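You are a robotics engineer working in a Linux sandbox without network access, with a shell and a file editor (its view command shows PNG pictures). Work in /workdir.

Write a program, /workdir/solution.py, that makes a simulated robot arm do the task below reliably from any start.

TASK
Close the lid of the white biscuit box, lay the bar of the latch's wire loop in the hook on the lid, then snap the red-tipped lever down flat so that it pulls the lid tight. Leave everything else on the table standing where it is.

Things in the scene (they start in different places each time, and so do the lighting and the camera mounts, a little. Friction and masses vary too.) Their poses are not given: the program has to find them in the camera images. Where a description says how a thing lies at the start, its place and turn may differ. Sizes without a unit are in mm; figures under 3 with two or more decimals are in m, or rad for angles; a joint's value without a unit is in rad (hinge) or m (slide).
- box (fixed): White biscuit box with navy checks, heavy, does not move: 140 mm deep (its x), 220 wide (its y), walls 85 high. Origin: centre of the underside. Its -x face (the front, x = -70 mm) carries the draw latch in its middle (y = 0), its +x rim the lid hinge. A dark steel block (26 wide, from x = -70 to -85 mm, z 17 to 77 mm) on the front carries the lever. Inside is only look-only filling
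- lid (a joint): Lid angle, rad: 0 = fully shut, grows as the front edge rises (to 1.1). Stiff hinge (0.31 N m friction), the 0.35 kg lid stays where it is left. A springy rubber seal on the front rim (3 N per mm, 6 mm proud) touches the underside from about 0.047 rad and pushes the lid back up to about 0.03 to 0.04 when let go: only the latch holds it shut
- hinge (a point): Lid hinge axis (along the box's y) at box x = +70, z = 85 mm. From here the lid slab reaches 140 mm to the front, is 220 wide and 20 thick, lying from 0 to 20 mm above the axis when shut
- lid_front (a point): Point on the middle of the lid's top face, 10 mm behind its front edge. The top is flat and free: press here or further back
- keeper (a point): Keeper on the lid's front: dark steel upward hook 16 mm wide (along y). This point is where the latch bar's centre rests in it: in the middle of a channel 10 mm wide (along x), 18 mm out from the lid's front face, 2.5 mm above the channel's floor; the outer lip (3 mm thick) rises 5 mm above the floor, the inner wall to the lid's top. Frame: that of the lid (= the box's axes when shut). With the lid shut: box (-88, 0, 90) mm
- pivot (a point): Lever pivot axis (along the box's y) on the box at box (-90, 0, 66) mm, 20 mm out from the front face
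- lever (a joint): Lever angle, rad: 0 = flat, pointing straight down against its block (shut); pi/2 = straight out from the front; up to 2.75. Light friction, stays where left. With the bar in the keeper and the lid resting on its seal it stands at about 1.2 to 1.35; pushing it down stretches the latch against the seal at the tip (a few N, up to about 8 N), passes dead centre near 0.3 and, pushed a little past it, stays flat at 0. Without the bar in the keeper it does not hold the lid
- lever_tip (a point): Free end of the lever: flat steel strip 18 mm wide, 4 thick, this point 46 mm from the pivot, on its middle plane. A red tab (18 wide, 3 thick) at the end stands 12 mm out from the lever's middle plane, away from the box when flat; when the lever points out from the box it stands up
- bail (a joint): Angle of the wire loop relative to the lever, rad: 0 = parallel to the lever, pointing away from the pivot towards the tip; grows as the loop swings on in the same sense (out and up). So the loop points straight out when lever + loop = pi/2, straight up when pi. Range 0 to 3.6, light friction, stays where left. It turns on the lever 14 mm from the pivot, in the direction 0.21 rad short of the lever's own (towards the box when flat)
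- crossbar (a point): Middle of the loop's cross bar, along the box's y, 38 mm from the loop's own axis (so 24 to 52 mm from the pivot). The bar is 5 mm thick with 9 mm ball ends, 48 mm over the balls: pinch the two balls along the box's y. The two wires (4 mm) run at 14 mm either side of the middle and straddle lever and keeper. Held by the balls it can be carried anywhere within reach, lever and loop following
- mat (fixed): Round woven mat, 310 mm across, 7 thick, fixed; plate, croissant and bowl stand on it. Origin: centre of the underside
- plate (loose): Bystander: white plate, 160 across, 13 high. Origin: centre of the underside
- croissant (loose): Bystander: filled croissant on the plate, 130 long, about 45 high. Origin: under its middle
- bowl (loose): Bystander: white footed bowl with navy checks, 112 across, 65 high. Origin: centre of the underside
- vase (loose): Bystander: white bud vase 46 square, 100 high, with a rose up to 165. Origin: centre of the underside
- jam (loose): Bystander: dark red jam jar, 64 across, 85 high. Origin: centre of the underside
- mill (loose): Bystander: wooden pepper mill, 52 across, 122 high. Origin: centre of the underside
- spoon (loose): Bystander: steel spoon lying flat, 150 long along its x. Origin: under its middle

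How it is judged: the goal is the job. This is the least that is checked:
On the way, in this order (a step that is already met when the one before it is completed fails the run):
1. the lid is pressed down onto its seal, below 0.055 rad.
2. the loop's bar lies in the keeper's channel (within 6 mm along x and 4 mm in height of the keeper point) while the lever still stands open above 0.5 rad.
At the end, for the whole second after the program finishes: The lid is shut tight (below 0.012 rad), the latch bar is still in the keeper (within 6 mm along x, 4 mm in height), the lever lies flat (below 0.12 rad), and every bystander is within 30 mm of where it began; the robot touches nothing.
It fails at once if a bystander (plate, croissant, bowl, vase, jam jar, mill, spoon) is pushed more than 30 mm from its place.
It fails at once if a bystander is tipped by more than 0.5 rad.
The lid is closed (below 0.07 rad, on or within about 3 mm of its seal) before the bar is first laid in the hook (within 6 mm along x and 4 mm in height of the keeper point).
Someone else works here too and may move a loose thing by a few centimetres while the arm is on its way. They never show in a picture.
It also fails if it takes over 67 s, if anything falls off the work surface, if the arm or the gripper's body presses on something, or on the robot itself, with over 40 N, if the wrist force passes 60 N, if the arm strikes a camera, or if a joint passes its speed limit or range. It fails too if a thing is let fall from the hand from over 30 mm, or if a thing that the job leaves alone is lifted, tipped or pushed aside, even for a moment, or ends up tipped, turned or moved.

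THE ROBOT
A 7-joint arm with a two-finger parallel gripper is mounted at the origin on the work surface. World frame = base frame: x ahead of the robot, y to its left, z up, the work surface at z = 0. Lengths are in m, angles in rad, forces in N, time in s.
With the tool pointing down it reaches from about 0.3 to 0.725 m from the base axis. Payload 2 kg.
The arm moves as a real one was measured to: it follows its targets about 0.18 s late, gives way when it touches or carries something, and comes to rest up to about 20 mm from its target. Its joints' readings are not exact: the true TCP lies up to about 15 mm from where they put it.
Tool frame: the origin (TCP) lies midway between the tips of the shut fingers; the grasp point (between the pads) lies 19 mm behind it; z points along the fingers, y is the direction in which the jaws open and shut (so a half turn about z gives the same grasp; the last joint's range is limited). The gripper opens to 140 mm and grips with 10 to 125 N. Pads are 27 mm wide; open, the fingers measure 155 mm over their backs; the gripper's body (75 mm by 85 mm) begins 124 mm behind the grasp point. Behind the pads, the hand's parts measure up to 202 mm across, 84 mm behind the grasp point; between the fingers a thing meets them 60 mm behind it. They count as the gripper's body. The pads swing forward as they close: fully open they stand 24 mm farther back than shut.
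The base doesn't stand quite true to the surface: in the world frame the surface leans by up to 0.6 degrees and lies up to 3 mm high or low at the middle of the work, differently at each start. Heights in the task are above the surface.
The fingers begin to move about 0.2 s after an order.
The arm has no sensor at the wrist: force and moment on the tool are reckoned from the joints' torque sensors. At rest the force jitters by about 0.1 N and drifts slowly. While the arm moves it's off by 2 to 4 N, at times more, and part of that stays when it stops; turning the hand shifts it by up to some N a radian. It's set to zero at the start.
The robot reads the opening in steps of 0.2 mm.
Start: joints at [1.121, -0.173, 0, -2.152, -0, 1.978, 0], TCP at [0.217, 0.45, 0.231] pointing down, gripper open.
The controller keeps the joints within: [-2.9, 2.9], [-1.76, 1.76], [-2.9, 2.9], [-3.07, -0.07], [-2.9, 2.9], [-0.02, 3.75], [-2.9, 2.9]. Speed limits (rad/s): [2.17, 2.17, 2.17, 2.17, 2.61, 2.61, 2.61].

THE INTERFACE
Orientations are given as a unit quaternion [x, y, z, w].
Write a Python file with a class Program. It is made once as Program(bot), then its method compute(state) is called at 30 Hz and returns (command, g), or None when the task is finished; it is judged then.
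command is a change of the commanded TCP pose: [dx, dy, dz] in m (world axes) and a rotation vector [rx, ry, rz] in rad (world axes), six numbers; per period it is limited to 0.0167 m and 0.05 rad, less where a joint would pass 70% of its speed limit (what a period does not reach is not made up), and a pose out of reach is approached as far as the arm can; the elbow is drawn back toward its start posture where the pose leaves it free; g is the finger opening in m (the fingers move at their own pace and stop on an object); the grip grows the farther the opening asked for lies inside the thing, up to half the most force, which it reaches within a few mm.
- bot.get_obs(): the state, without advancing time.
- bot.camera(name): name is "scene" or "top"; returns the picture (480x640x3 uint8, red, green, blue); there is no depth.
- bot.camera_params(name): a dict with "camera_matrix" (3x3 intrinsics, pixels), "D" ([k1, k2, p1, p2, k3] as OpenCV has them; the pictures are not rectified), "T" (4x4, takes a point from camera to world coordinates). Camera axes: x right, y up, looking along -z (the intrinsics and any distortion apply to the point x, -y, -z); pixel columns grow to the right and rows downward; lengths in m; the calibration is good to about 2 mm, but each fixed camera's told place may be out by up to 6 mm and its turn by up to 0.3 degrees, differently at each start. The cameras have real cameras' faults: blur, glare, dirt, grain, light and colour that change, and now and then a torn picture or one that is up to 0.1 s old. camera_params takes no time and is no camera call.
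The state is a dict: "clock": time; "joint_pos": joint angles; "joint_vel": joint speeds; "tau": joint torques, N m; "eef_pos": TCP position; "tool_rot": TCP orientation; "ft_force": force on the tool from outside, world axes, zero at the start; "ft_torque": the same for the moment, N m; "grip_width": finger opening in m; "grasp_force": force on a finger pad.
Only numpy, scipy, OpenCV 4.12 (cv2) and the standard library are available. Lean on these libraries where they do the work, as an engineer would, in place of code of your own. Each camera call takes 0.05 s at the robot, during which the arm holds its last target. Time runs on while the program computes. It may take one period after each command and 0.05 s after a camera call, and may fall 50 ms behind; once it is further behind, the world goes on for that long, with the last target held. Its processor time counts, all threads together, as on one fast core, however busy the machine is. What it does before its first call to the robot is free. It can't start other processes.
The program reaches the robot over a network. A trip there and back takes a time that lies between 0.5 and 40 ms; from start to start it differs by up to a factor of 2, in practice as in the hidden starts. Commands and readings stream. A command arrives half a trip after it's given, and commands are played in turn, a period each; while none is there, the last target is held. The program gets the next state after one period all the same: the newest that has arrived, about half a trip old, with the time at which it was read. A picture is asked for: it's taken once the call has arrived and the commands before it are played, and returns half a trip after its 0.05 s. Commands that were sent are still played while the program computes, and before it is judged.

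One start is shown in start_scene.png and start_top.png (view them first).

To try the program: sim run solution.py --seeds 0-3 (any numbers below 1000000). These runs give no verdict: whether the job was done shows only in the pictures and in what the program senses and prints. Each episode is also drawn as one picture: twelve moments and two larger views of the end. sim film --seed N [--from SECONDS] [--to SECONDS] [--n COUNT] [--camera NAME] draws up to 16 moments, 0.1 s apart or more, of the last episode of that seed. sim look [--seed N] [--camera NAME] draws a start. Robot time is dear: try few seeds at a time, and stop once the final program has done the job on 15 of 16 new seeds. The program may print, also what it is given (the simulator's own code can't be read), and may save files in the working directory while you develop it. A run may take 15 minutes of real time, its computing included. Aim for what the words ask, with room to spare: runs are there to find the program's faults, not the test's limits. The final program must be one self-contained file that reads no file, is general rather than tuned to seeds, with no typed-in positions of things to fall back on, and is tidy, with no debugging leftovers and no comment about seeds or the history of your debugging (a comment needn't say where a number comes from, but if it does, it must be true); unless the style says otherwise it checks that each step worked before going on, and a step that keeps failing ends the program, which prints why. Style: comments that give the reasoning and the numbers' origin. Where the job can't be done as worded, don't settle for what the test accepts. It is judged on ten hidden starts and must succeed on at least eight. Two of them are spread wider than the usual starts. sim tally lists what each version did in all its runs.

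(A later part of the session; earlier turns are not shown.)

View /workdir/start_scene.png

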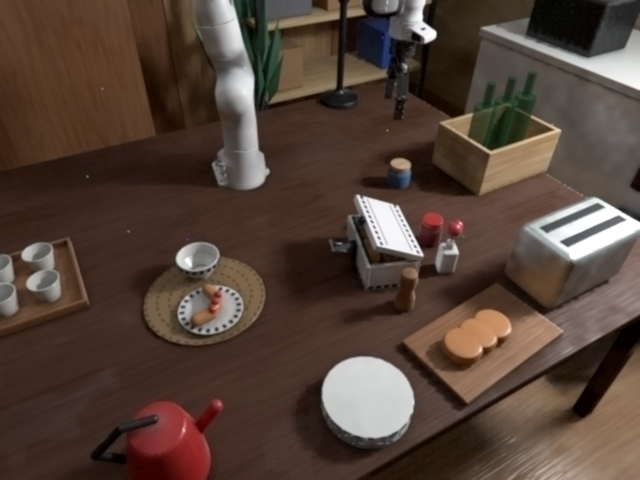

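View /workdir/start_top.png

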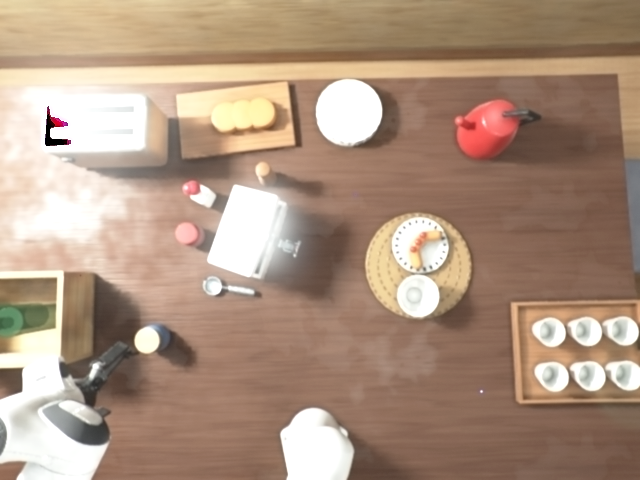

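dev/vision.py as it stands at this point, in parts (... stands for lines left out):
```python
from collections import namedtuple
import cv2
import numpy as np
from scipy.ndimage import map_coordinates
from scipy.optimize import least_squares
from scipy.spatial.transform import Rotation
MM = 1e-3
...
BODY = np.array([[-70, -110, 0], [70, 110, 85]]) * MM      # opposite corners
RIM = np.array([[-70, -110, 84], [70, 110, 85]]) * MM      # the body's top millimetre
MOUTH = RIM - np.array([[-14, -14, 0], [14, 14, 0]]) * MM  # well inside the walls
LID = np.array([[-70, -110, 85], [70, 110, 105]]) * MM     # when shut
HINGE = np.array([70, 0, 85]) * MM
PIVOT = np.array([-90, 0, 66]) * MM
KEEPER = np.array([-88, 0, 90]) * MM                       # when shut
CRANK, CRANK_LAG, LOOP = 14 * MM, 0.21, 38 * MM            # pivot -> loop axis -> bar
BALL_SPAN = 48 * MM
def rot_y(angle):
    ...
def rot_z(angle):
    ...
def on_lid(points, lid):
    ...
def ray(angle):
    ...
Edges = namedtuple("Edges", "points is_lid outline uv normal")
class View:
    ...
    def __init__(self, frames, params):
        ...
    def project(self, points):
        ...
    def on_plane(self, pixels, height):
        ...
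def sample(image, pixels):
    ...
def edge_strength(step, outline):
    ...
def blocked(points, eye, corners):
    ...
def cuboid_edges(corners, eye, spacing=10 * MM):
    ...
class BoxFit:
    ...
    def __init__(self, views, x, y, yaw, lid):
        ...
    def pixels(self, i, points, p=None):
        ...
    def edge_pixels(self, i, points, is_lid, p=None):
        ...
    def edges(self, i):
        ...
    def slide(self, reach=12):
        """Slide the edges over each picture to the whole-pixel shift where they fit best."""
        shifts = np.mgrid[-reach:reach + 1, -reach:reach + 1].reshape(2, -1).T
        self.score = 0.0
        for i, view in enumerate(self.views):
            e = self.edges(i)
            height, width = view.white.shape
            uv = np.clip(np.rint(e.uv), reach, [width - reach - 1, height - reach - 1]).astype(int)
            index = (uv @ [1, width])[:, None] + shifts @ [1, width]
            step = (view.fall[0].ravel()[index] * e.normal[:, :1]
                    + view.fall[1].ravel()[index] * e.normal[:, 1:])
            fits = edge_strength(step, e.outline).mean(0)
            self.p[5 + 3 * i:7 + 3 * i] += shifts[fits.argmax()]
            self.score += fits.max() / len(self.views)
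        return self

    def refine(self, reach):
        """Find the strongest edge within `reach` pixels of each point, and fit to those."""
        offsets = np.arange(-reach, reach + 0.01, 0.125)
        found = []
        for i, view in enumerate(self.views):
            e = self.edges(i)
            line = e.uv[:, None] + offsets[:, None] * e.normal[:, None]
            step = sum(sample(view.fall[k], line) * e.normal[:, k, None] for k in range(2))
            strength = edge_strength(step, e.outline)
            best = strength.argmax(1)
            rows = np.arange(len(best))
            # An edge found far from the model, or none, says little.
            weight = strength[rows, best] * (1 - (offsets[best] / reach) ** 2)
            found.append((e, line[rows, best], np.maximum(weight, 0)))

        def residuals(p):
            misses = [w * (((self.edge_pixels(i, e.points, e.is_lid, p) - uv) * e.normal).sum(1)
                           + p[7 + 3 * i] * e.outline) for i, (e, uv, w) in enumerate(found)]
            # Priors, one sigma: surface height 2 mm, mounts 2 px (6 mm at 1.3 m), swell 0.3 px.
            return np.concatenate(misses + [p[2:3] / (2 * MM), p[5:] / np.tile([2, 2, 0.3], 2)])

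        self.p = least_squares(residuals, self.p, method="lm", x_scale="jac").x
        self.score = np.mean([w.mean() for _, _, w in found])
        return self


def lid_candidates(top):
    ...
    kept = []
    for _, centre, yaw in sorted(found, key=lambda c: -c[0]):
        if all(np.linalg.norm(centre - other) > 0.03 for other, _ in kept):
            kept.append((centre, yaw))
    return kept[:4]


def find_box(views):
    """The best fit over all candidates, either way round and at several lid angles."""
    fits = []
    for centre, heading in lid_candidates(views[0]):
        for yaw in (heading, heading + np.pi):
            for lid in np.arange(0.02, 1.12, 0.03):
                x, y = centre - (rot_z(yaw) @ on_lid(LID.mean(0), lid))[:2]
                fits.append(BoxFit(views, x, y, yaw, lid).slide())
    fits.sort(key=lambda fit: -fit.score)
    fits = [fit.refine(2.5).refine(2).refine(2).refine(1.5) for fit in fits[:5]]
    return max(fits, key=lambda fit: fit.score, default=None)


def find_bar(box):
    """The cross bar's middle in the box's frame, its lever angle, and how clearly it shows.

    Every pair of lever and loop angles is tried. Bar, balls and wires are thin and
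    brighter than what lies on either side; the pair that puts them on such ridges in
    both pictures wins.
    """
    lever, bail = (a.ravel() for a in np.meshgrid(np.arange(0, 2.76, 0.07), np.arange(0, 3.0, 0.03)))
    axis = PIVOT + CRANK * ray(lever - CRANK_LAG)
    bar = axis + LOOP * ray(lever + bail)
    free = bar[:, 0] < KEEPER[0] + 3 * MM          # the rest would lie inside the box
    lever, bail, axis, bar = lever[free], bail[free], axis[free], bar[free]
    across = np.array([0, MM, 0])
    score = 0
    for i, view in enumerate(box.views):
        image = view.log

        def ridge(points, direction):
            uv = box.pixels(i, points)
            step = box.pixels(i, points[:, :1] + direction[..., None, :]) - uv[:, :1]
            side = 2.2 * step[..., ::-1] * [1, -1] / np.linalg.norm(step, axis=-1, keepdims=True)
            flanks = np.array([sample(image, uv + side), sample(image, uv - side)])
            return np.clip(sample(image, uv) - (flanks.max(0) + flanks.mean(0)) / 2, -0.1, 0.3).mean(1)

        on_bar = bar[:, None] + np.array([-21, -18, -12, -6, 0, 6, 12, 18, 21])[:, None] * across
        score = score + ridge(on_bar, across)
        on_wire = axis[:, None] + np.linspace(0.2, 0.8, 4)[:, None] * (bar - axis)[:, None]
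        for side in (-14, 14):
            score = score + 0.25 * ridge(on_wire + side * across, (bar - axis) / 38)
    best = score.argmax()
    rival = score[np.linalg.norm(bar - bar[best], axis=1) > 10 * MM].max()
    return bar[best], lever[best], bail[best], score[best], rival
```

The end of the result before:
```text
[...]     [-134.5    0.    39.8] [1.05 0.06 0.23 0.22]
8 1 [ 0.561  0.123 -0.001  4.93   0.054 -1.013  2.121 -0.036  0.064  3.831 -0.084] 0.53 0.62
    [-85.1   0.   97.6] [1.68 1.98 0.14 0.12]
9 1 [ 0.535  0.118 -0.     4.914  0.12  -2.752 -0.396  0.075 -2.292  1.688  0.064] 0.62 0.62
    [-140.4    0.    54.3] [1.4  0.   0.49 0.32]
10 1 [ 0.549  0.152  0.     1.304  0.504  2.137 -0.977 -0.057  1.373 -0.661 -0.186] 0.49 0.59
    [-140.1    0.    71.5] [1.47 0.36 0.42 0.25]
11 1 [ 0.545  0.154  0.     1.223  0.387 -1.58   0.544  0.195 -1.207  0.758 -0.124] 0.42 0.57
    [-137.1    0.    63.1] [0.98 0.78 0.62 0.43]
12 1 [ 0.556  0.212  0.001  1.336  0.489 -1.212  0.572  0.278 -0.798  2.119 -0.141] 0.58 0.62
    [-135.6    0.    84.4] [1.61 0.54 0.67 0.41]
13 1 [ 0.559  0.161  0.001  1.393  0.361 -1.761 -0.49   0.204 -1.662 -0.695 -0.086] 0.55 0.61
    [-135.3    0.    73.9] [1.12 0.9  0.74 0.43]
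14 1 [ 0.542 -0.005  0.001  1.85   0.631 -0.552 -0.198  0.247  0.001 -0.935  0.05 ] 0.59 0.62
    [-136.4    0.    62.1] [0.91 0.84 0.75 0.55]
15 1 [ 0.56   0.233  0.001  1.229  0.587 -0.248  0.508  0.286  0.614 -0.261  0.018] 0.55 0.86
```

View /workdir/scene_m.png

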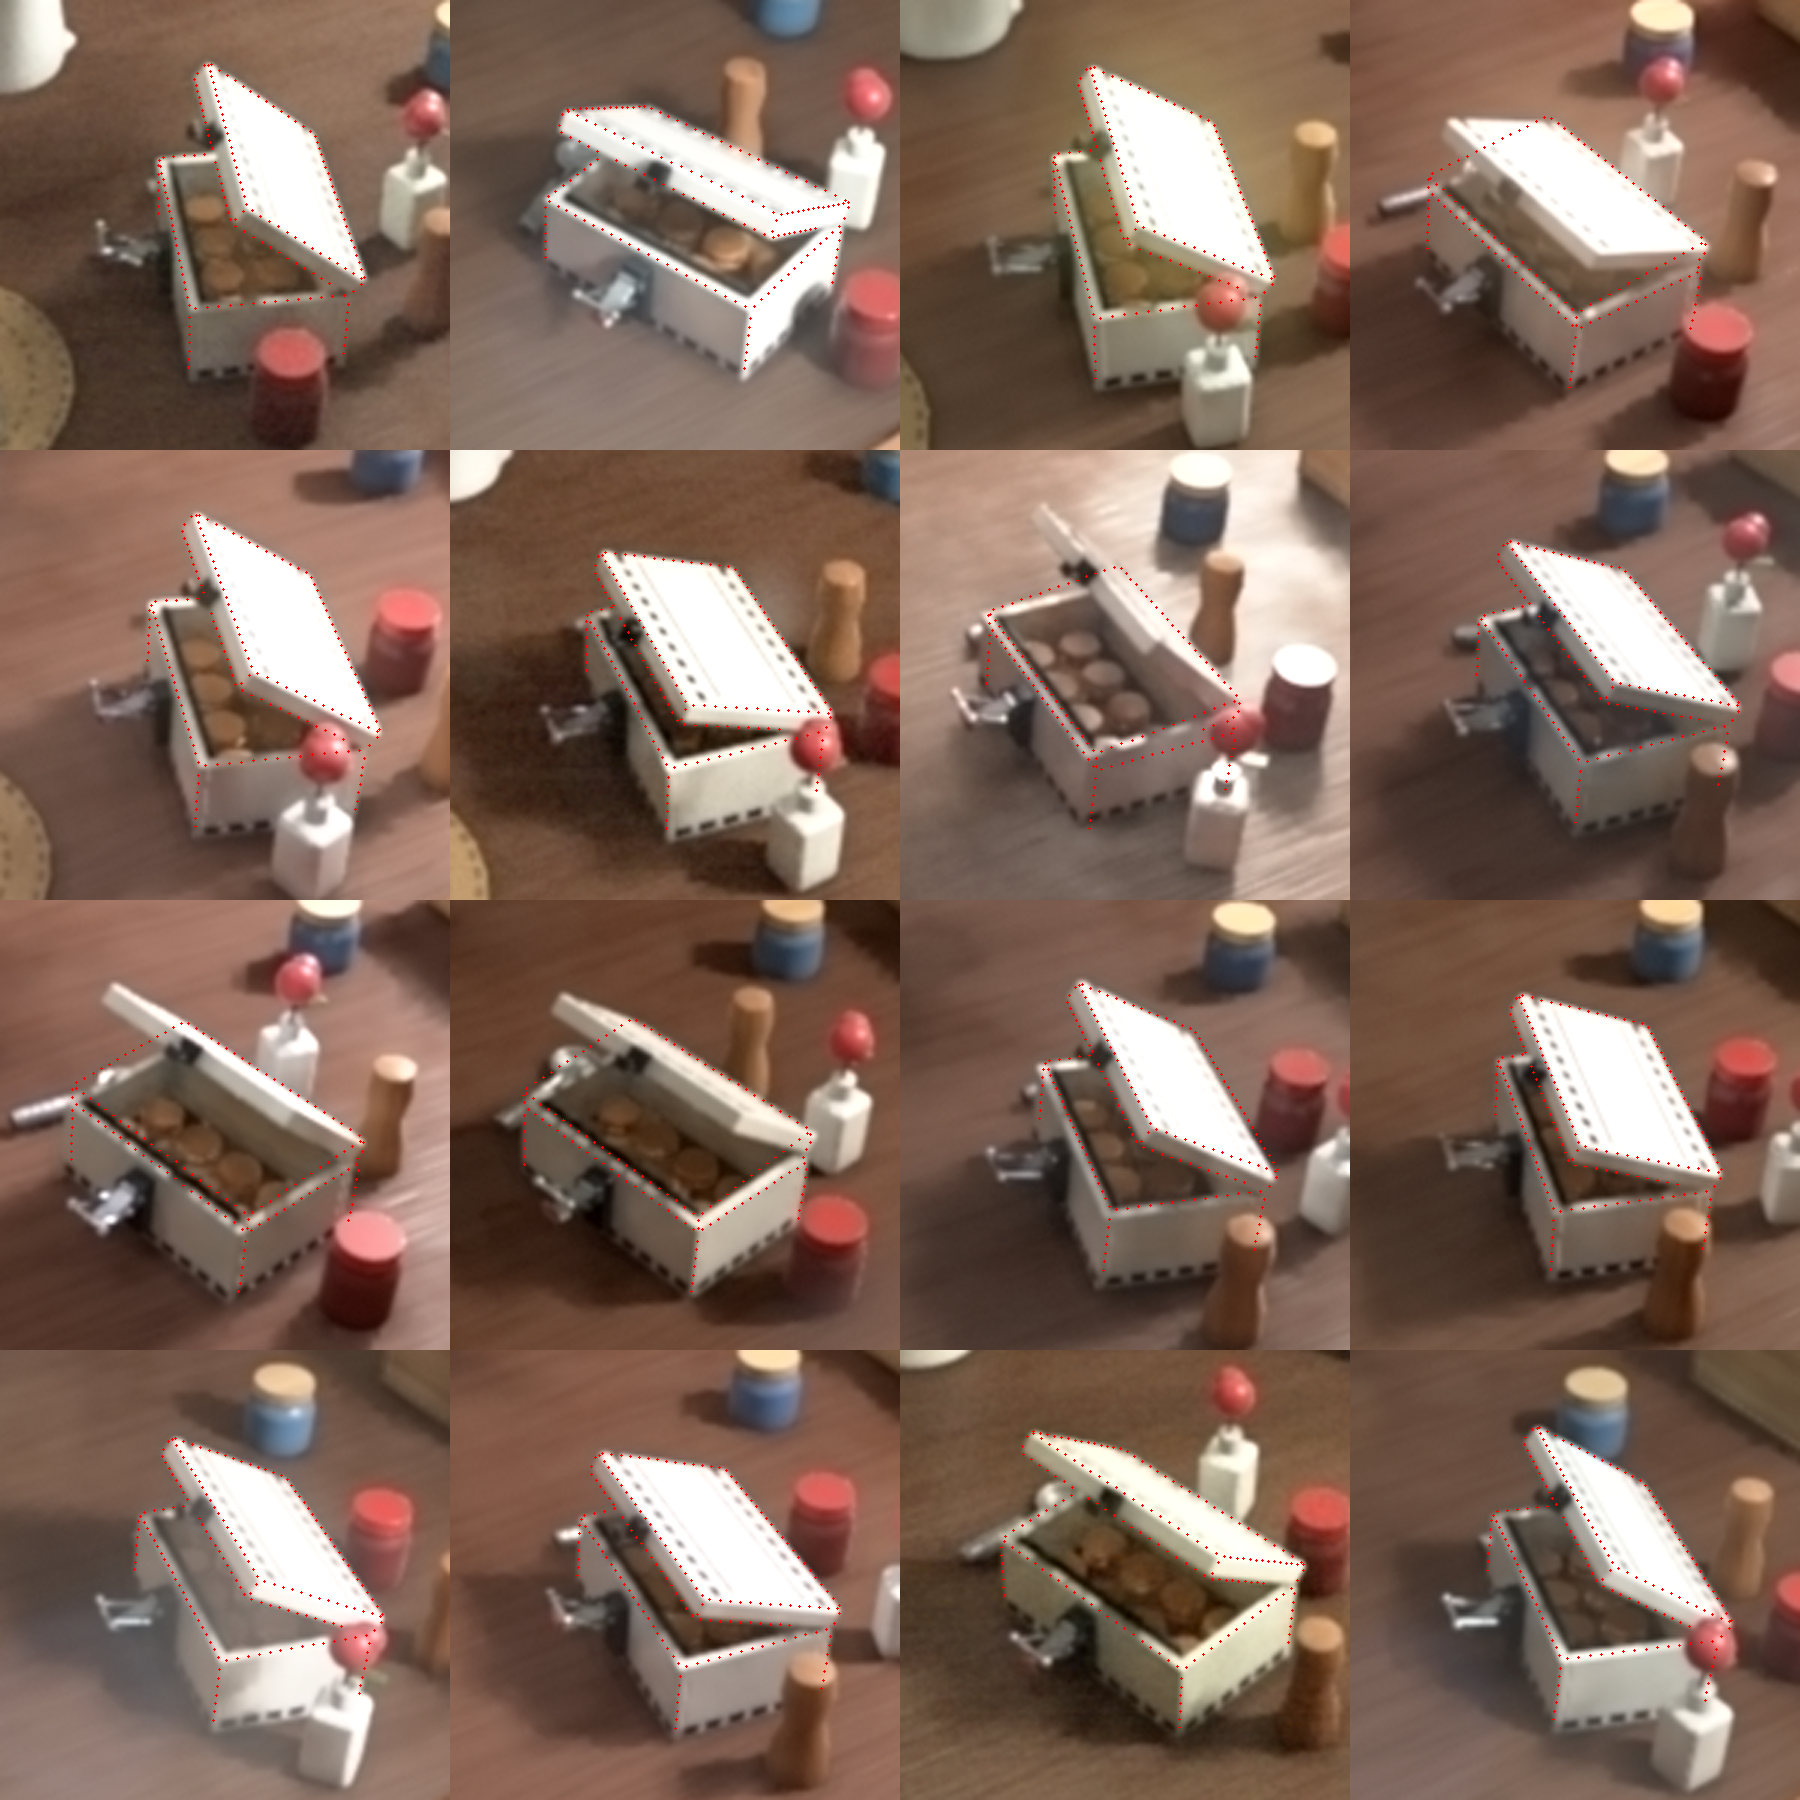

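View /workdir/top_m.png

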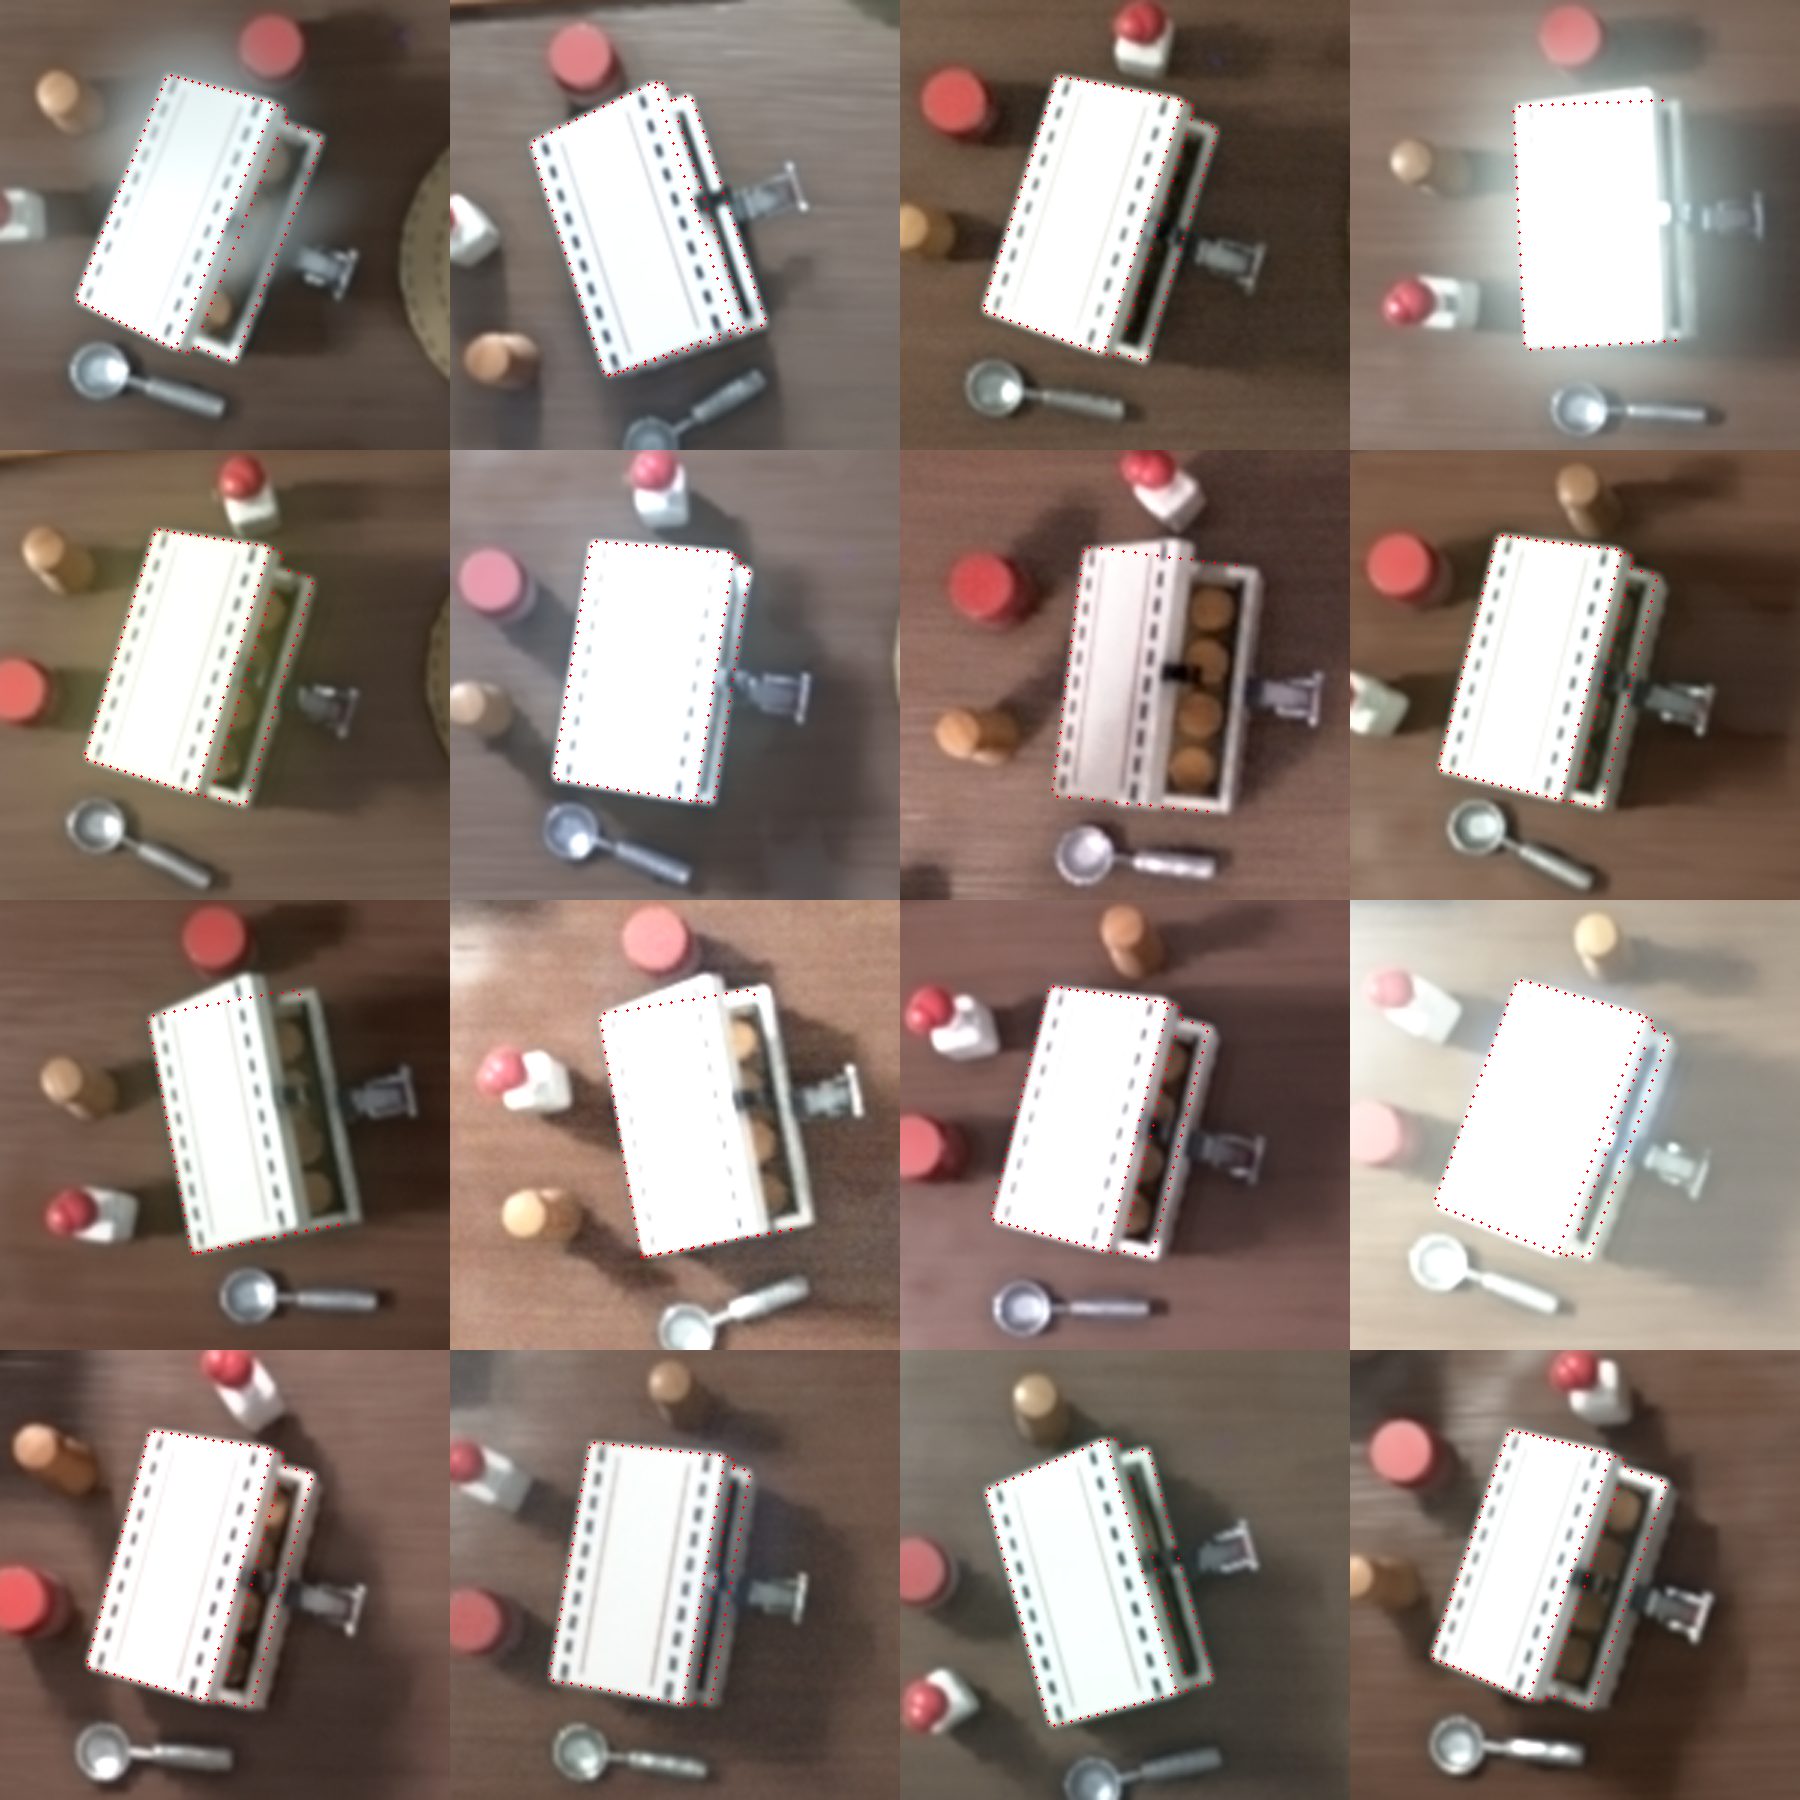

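```bash
cd /workdir; python3 - <<'E'
s=open('dev/vision.py').read()
s=s.replace("fits = edge_strength(step, e.outline).mean(0)","fits = (edge_strength(step, e.outline) - CHANCE).sum(0)").replace("fits.max() / len(self.views)","fits.max()")
s=s.replace("np.mean([w.mean() for _, _, w in found])","sum((w - CHANCE).sum() for _, _, w in found)")
s=s.replace("Edges = ","CHANCE = 0.15    # edge strength that grain and clutter give a misplaced point\nEdges = ")
a=s.index("    fits = []\n"); b=s.index("def find_bar")
s=s[:a]+'''    fits = []
    for centre, heading in lid_candidates(views[0]):
        for yaw in (heading, heading + np.pi):
            rough = []
            for lid in np.arange(0.02, 1.12, 0.03):
                x, y = centre - (rot_z(yaw) @ on_lid(LID.mean(0), lid))[:2]
                rough.append(BoxFit(views, x, y, yaw, lid).slide())
            rough.sort(key=lambda fit: -fit.score)
            fits += [fit.refine(2.5).refine(2).refine(2).refine(1.5) for fit in rough[:3]]
    print([(round(f.score),f.p[4].round(2)) for f in fits])
    return max(fits, key=lambda fit: fit.score, default=None)


'''+s[b:]
open('dev/vision.py','w').write(s)
E
export OMP_NUM_THREADS=1 OPENBLAS_NUM_THREADS=1; python3 dev/tv.py | sed 's/np.float64//g'
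```

View /workdir/z.png

```text
[(106, (0.7)), (105, (0.69)), (89, (0.67)), (61, (0.19)), (51, (0.21)), (59, (0.16))]
    [-134.9    0.    82.8] [1.47 0.69 0.68 0.49]
0 1 [ 0.489  0.043  0.002  1.203  0.704 -0.225  0.056  0.327  0.175 -2.796  0.122] 105.84 1.05
[(116, (0.5)), (115, (0.5)), (101, (0.46)), (85, (0.64)), (78, (0.11)), (86, (0.65))]
    [-135.3    0.    71.8] [1.05 0.93 0.43 0.31]
1 1 [ 0.58   0.111  0.     1.908  0.499 -1.489  1.293  0.25   0.144  1.929  0.274] 115.53 1.02
[(128, (0.59)), (129, (0.59)), (127, (0.59)), (57, (0.24)), (83, (0.14)), (83, (0.13))]
    [-138.9    0.    68.8] [1.26 0.57 0.58 0.44]
2 1 [ 0.503 -0.011  0.002  1.268  0.595 -0.613 -0.054  0.396  0.18  -2.423 -0.051] 128.62 0.96
[(80, (0.36)), (81, (0.37)), (65, (0.32)), (49, (0.1)), (51, (0.11)), (47, (-0.0))]
    [-139.8    0.    67.8] [1.33 0.45 0.47 0.24]
3 1 [ 0.54   0.137  0.     1.638  0.369 -0.275  1.11   0.219  0.345  0.422 -0.078] 80.66 0.72
[(115, (0.62)), (113, (0.61)), (106, (0.6)), (56, (0.16)), (56, (0.18)), (50, (0.07))]
    [-136.6    0.    73. ] [1.19 0.78 0.48 0.33]
4 1 [ 0.584  0.075  0.002  1.254  0.616 -0.596  0.185  0.182  0.247 -2.543  0.088] 115.35 0.79
[(96, (0.34)), (84, (0.27)), (87, (0.32)), (70, (-0.01)), (55, (0.1)), (60, (0.37))]
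    [-137.3    0.    62. ] [0.98 0.75 0.73 0.56]
5 1 [ 0.543  0.027  0.001  1.413  0.34  -0.728  0.12   0.409 -0.491 -0.744 -0.037] 96.49 0.66
[(100, (0.8)), (83, (0.77)), (92, (0.81)), (68, (0.09)), (62, (0.07)), (64, (0.08))]
    [-135.8    0.    78.4] [1.33 0.75 0.72 0.37]
6 1 [ 0.523  0.155  0.001  1.481  0.795 -0.317 -0.553  0.211 -0.907 -1.044  0.038] 100.31 0.73
[(113, (0.46)), (106, (0.45)), (113, (0.46)), (70, (0.13)), (57, (0.13)), (60, (0.02))]
    [-138.9    0.    68.8] [1.26 0.57 0.58 0.31]
7 1 [ 0.557  0.182  0.001  1.372  0.455  0.622 -0.292  0.247  0.851 -2.211 -0.083] 112.75 0.7
[(107, (0.73)), (103, (0.73)), (102, (0.76)), (61, (0.01)), (87, (-0.0)), (83, (0.13))]
    [-139.5    0.    55.1] [1.19 0.3  0.62 0.34]
8 1 [ 0.559  0.116  0.001  1.801  0.734  1.749 -0.285  0.241  0.977  1.756 -0.168] 106.56 0.94
[(87, (0.6)), (88, (0.66)), (90, (0.68)), (73, (-0.02)), (78, (-0.01)), (92, (0.12))]
    [-85.3   0.   96.8] [1.61 2.04 0.14 0.12]
9 1 [ 0.536  0.117 -0.     4.915  0.117 -2.833 -0.259  0.089 -2.502  1.494  0.137] 91.85 0.88
[(98, (0.54)), (97, (0.53)), (99, (0.55)), (55, (0.04)), (61, (0.03)), (50, (0.03))]
    [-138.4    0.    58.5] [1.05 0.57 0.55 0.41]
10 1 [ 0.551  0.145  0.001  1.307  0.548  0.658 -0.091  0.214  1.222 -0.886 -0.024] 98.75 0.76
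[(76, (0.37)), (80, (0.39)), (81, (0.39)), (61, (0.1)), (62, (0.08)), (60, (0.07))]
    [-140.1    0.    71.5] [1.47 0.36 0.42 0.25]
11 1 [ 0.545  0.154  0.     1.223  0.387 -1.58   0.544  0.195 -1.207  0.758 -0.124] 81.29 0.91
[(122, (0.49)), (116, (0.48)), (122, (0.49)), (47, (0.22)), (47, (0.2)), (56, (0.11))]
    [-137.1    0.    63.1] [0.98 0.78 0.62 0.43]
12 1 [ 0.556  0.212  0.001  1.336  0.489 -1.212  0.572  0.278 -0.798  2.119 -0.141] 121.88 0.94
[(113, (0.36)), (113, (0.36)), (113, (0.36)), (80, (-0.02)), (77, (0.09)), (77, (-0.01))]
    [-135.6    0.    84.4] [1.61 0.54 0.67 0.41]
13 1 [ 0.559  0.161  0.001  1.393  0.361 -1.761 -0.49   0.204 -1.662 -0.695 -0.086] 113.46 0.88
[(123, (0.63)), (109, (0.62)), (122, (0.64)), (92, (0.12)), (91, (0.11)), (91, (0.12))]
    [-135.3    0.    73.9] [1.12 0.9  0.74 0.43]
14 1 [ 0.542 -0.005  0.001  1.85   0.631 -0.552 -0.198  0.247  0.001 -0.935  0.05 ] 123.11 0.84
[(115, (0.59)), (112, (0.58)), (106, (0.6)), (69, (0.01)), (61, (0.04)), (70, (0.11))]
    [-136.4    0.    62.1] [0.91 0.84 0.75 0.55]
15 1 [ 0.56   0.233  0.001  1.229  0.587 -0.248  0.508  0.286  0.614 -0.261  0.018] 115.05 0.92
```

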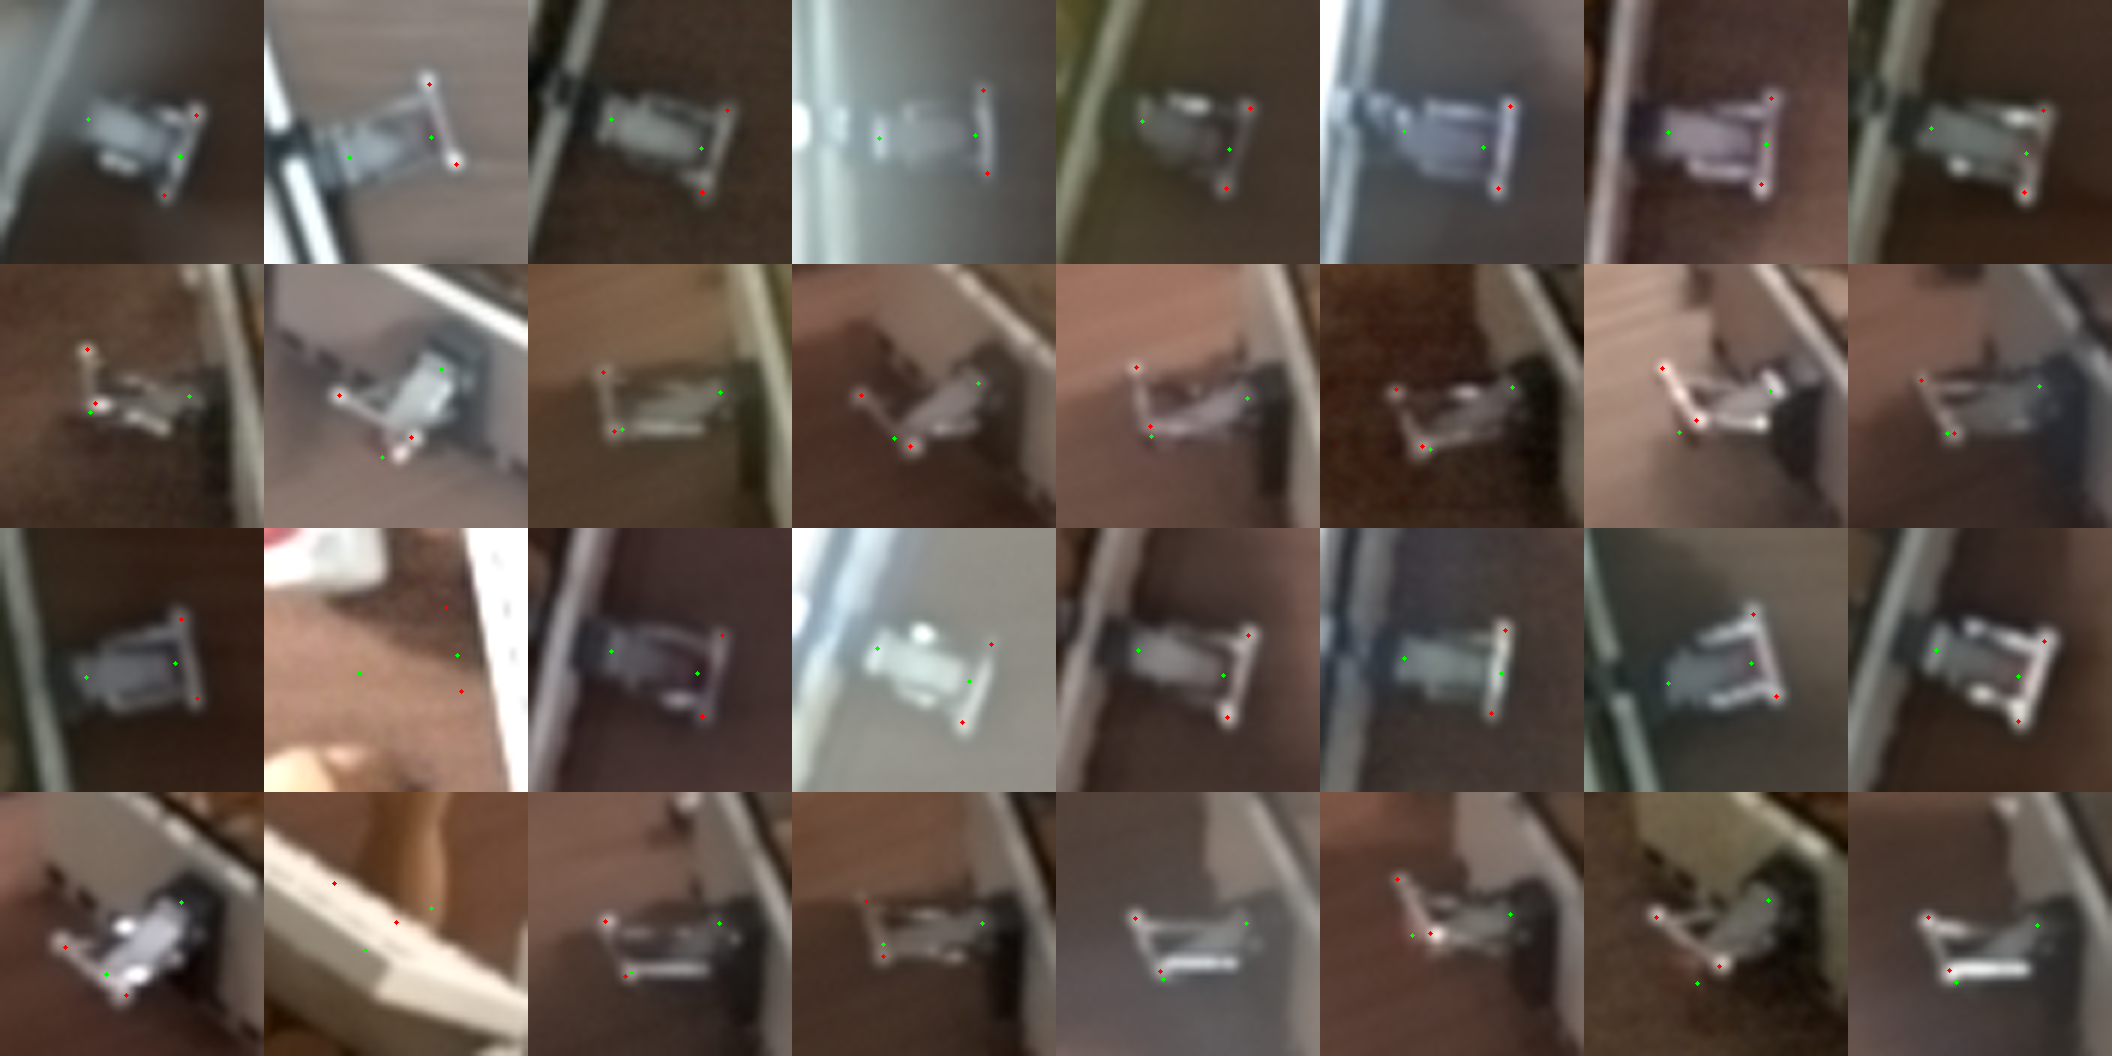

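```bash
cd /workdir; python3 - <<'E'
s=open('dev/vision.py').read()
a=s.index("def find_box"); b=s.index("def find_bar")
s=s[:a]+'''def best_lid(views, yaw, place):
    """Try every lid angle, the box standing at place(lid), and refine the best few."""
    rough = [BoxFit(views, *place(lid), yaw, lid).slide() for lid in np.arange(0.02, 1.12, 0.03)]
    rough.sort(key=lambda fit: -fit.score)
    return max((fit.refine(2.5).refine(2).refine(2).refine(1.5) for fit in rough[:3]),
               key=lambda fit: fit.score)


def find_box(views):
    """The box that best explains both pictures, or None."""
    fits = []
    for centre, heading in lid_candidates(views[0]):
        for yaw in (heading, heading + np.pi):
            fits.append(best_lid(
                views, yaw, lambda lid: centre - (rot_z(yaw) @ on_lid(LID.mean(0), lid))[:2]))
    if not fits:
        return None
    # The edges alone can fit the box turned half round; the latch tells front from back.
    # The factor brings the bar's score (about 0.5) to the scale of the edges' (about 100).
    first = max(fits, key=lambda fit: fit.score + 150 * find_bar(fit)[1])
    # With place and turn now known, a second search settles the lid angle.
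    second = best_lid(views, first.p[3], lambda lid: first.p[:2])
    return max(first, second, key=lambda fit: fit.score)


'''+s[b:]
s=s.replace('''    rival = score[np.linalg.norm(bar - bar[best], axis=1) > 10 * MM].max()
    return bar[best], lever[best], bail[best], score[best], rival''','''    return bar[best], score[best], lever[best]''')
open('dev/vision.py','w').write(s)
E
sed -i 's/ray(B\[1\])/ray(B[2])/' dev/tv.py
export OMP_NUM_THREADS=1 OPENBLAS_NUM_THREADS=1; python3 dev/tv.py | paste - -
cat > dev/exp1.py <<'E'

import pickle
DT=1/30
class Program:
    def __init__(s,bot):
        s.bot=bot; s.g=0.0; s.log=[]; s.gen=s.run(); s.tag=''
    def compute(s,st):
        s.st=st
        try: c=next(s.gen)
        except StopIteration:
            pickle.dump(s.log,open('/workdir/data/exp1.pkl','wb')); return None
        s.log.append((s.tag,st,s.p.copy(),s.R.as_quat()))
        return c,s.g
    def go(s,p,T,R=None,lin=False):
        p0,R0=s.p.copy(),s.R; R=R or R0; rv=(R*R0.inv()).as_rotvec(); n=int(T/DT); u0=0
        for i in range(1,n+1):
            u=i/n
            if not lin: u=u*u*(3-2*u)
            s.p=p0+(p-p0)*u; s.R=Rotation.from_rotvec(rv*u)*R0
            yield np.r_[(p-p0)*(u-u0),rv*(u-u0)]; u0=u
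    def run(s):
        b=s.bot
        V=[View([b.camera(c) for i in range(5)],b.camera_params(c)) for c in('top','scene')]
        f=find_box(V); print(f.p,b.get_obs()['clock'])
        s.p=s.st['eef_pos'].copy(); s.R=Rotation.from_quat(s.st['tool_rot'])
        B=rot_z(f.p[3]); W=lambda q:B@q+f.p[:3]
        R=Rotation.from_matrix(B@np.diag([1,-1,-1]))
        s.tag='go'
        yield from s.go(W(np.array([0,0,.27])),2.5,R)
        yield from s.go(s.p,1)
        for k in range(3):
            for d in (.03,-.03):
                s.tag=f'ax{k}'
                yield from s.go(s.p+np.eye(3)[k]*d,1.5,lin=True)
                yield from s.go(s.p,.7)
        s.tag='lid'
        q=np.array([-.035,0,.105])
        yield from s.go(W(on_lid(q,f.p[4]+.3)),1.5)
        for a in np.arange(f.p[4]+.3,0,-.05):
            yield from s.go(W(on_lid(q,a)),.15,lin=True)
        s.tag='press'
        for i in range(120):
            yield from s.go(s.p-[0,0,.0005],.034,lin=True)
            if s.st['ft_force'][2]>20: break
        yield from s.go(s.p,.7)
        yield from s.go(s.p+[0,0,.05],2,lin=True)
E
cat dev/vision.py dev/exp1.py > dev/run1.py; sim run dev/run1.py --seeds 1
cat > dev/plot.py <<'E'
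import cv2,numpy as np
def plot(t,rows,fn,tags=None,W=1700,H=230):
    out=[]
    cols=[(0,0,220),(0,150,0),(220,0,0),(0,0,0),(200,0,200),(0,160,200)]
    for name,Y in rows:
        Y=np.asarray(Y,float).reshape(len(t),-1); im=np.full((H,W,3),255,np.uint8)
        lo,hi=Y.min(),Y.max()+1e-6; X=(60+(t-t[0])/(t[-1]-t[0])*(W-70))
        fy=lambda y:(H-15-(y-lo)/(hi-lo)*(H-30))
        st=10**np.floor(np.log10((hi-lo)/4)); st*=[1,2,5,10][np.searchsorted([1.5,3,7],(hi-lo)/5/st)]
        for v in np.arange(np.ceil(lo/st)*st,hi,st):
            cv2.line(im,(60,int(fy(v))),(W,int(fy(v))),(220,220,220)); cv2.putText(im,'%g'%round(v,4),(2,int(fy(v))+4),0,.4,(0,0,0))
        for s in np.arange(np.ceil(t[0]),t[-1]):
            x=int(np.interp(s,t,X)); cv2.line(im,(x,0),(x,H),(235,235,235)); cv2.putText(im,'%d'%s,(x,H-2),0,.35,(0,0,0))
        if tags:
            for i in range(len(t)):
                if i==0 or tags[i]!=tags[i-1]:
                    cv2.line(im,(int(X[i]),0),(int(X[i]),H),(150,150,150)); cv2.putText(im,tags[i],(int(X[i])+2,26+12*(len(set(tags[:i]))%2)),0,.4,(90,90,90))
        for k in range(Y.shape[1]): cv2.polylines(im,[np.c_[X,fy(Y[:,k])].astype(np.int32)],False,cols[k%6],1,cv2.LINE_AA)
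        cv2.putText(im,name,(65,12),0,.5,(0,0,0)); out.append(im)
    cv2.imwrite(fn,np.vstack(out))
E
python3 -c "
import sys;sys.path.insert(0,'dev')
from plot import *;import pickle
from scipy.spatial.transform import Rotation as R
L=pickle.load(open('data/exp1.pkl','rb'))[1:];g=lambda k:np.array([l[1][k] for l in L]);t=g('clock');c=np.array([l[2] for l in L]);p=g('eef_pos')
e=(R.from_quat(g('tool_rot'))*R.from_quat([l[3] for l in L]).inv()).as_rotvec()
i=110
plot(t,[('err',np.clip((p-c)*1e3,-30,30)),('pos',np.clip(np.c_[p-c[i],c-c[i]]*1e3,-40,40)),('z',np.c_[p[:,2],c[:,2]]*1e3),('F',g('ft_force')),('rot',e),('w',g('grip_width'))],'p.png',[l[0] for l in L])"
```

View /workdir/p.png

```text
    [-134.9    0.    82.8] [0.68 1.47]	0 1 [ 0.489  0.043  0.002  1.203  0.704 -0.225  0.056  0.327  0.175 -2.796  0.122] 105.84 1.54
    [-135.3    0.    71.8] [0.43 1.05]	1 1 [ 0.58   0.111  0.     1.908  0.499 -1.496  1.288  0.242  0.143  1.919  0.275] 115.66 1.65
    [-139.2    0.    67.7] [0.58 1.26]	2 1 [ 0.502 -0.011  0.002  1.268  0.592 -0.625 -0.092  0.391  0.112 -2.427 -0.052] 129.37 1.59
    [-139.8    0.    67.8] [0.47 1.33]	3 1 [ 0.54   0.137  0.     1.637  0.368 -0.257  1.071  0.218  0.342  0.447 -0.084] 81.38 1.53
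    [-136.6    0.    73. ] [0.48 1.19]	4 1 [ 0.584  0.075  0.002  1.254  0.616 -0.596  0.185  0.182  0.247 -2.543  0.088] 115.35 1.04
    [-137.7    0.    67.5] [0.72 1.12]	5 1 [ 0.544  0.027  0.     1.412  0.487 -0.841  0.676  0.311 -0.451  0.477  0.095] 107.08 1.01
    [-135.2    0.    76.1] [0.65 1.19]	6 1 [ 0.519  0.156  0.001  1.481  0.783 -0.043 -2.271  0.159 -1.155 -0.958 -0.046] 101.92 1.3
    [-138.9    0.    68.8] [0.59 1.26]	7 1 [ 0.558  0.182  0.001  1.372  0.457  0.608 -0.216  0.251  0.858 -2.219 -0.088] 113.61 1.05
    [-139.     0.    58.5] [0.56 1.12]	8 1 [ 0.557  0.115  0.     1.787  0.714  0.753 -0.558  0.086  0.714  2.225 -0.199] 108.29 1.11
    [-131.4    0.    87.3] [0.64 1.47]	9 1 [ 0.538  0.109  0.001  1.777  0.678 -1.225 -0.651  0.222 -0.525 -1.215  0.134] 90.14 1.14
    [-137.7    0.    57.4] [0.53 0.98]	10 1 [ 0.55   0.145  0.001  1.31   0.547  0.727 -0.403  0.21   1.131 -0.929 -0.013] 100.79 1.4
    [-140.3    0.    70.4] [0.42 1.47]	11 1 [ 0.545  0.154 -0.     1.225  0.386 -1.518  0.577  0.183 -1.246  0.715 -0.129] 82.04 1.25
    [-137.1    0.    63.1] [0.62 0.98]	12 1 [ 0.556  0.212  0.001  1.336  0.49  -1.213  0.595  0.275 -0.781  2.131 -0.142] 121.99 1.29
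    [-135.6    0.    84.4] [0.67 1.61]	13 1 [ 0.559  0.161  0.001  1.393  0.361 -1.761 -0.49   0.204 -1.662 -0.695 -0.086] 113.46 1.29
    [-135.3    0.    73.9] [0.74 1.12]	14 1 [ 0.542 -0.005  0.001  1.85   0.631 -0.552 -0.198  0.247  0.001 -0.935  0.05 ] 123.11 1.45
    [-136.4    0.    62.1] [0.75 0.91]	15 1 [ 0.561  0.233  0.001  1.228  0.582 -0.246  0.484  0.293  0.559 -0.421 -0.031] 115.38 1.32
seed 1: ran (27.42 s, 0.72 s of it while the program computed)
  peaks (forces smoothed over 0.04 s; joint_speed as a share of its limit): {'wrist_N': 20.01, 'joint_speed': 0.4}
  printed:
    [ 5.79861935e-01  1.11267677e-01  5.06812393e-06  1.90809560e+00
      4.97992919e-01 -1.49416669e+00  1.17448060e+00  2.38491345e-01
      1.51591889e-01  1.95576063e+00  2.64045974e-01] 1.2833
seed 1 drawn, picture: /workdir/pics/film_19_1.png
1 run
```

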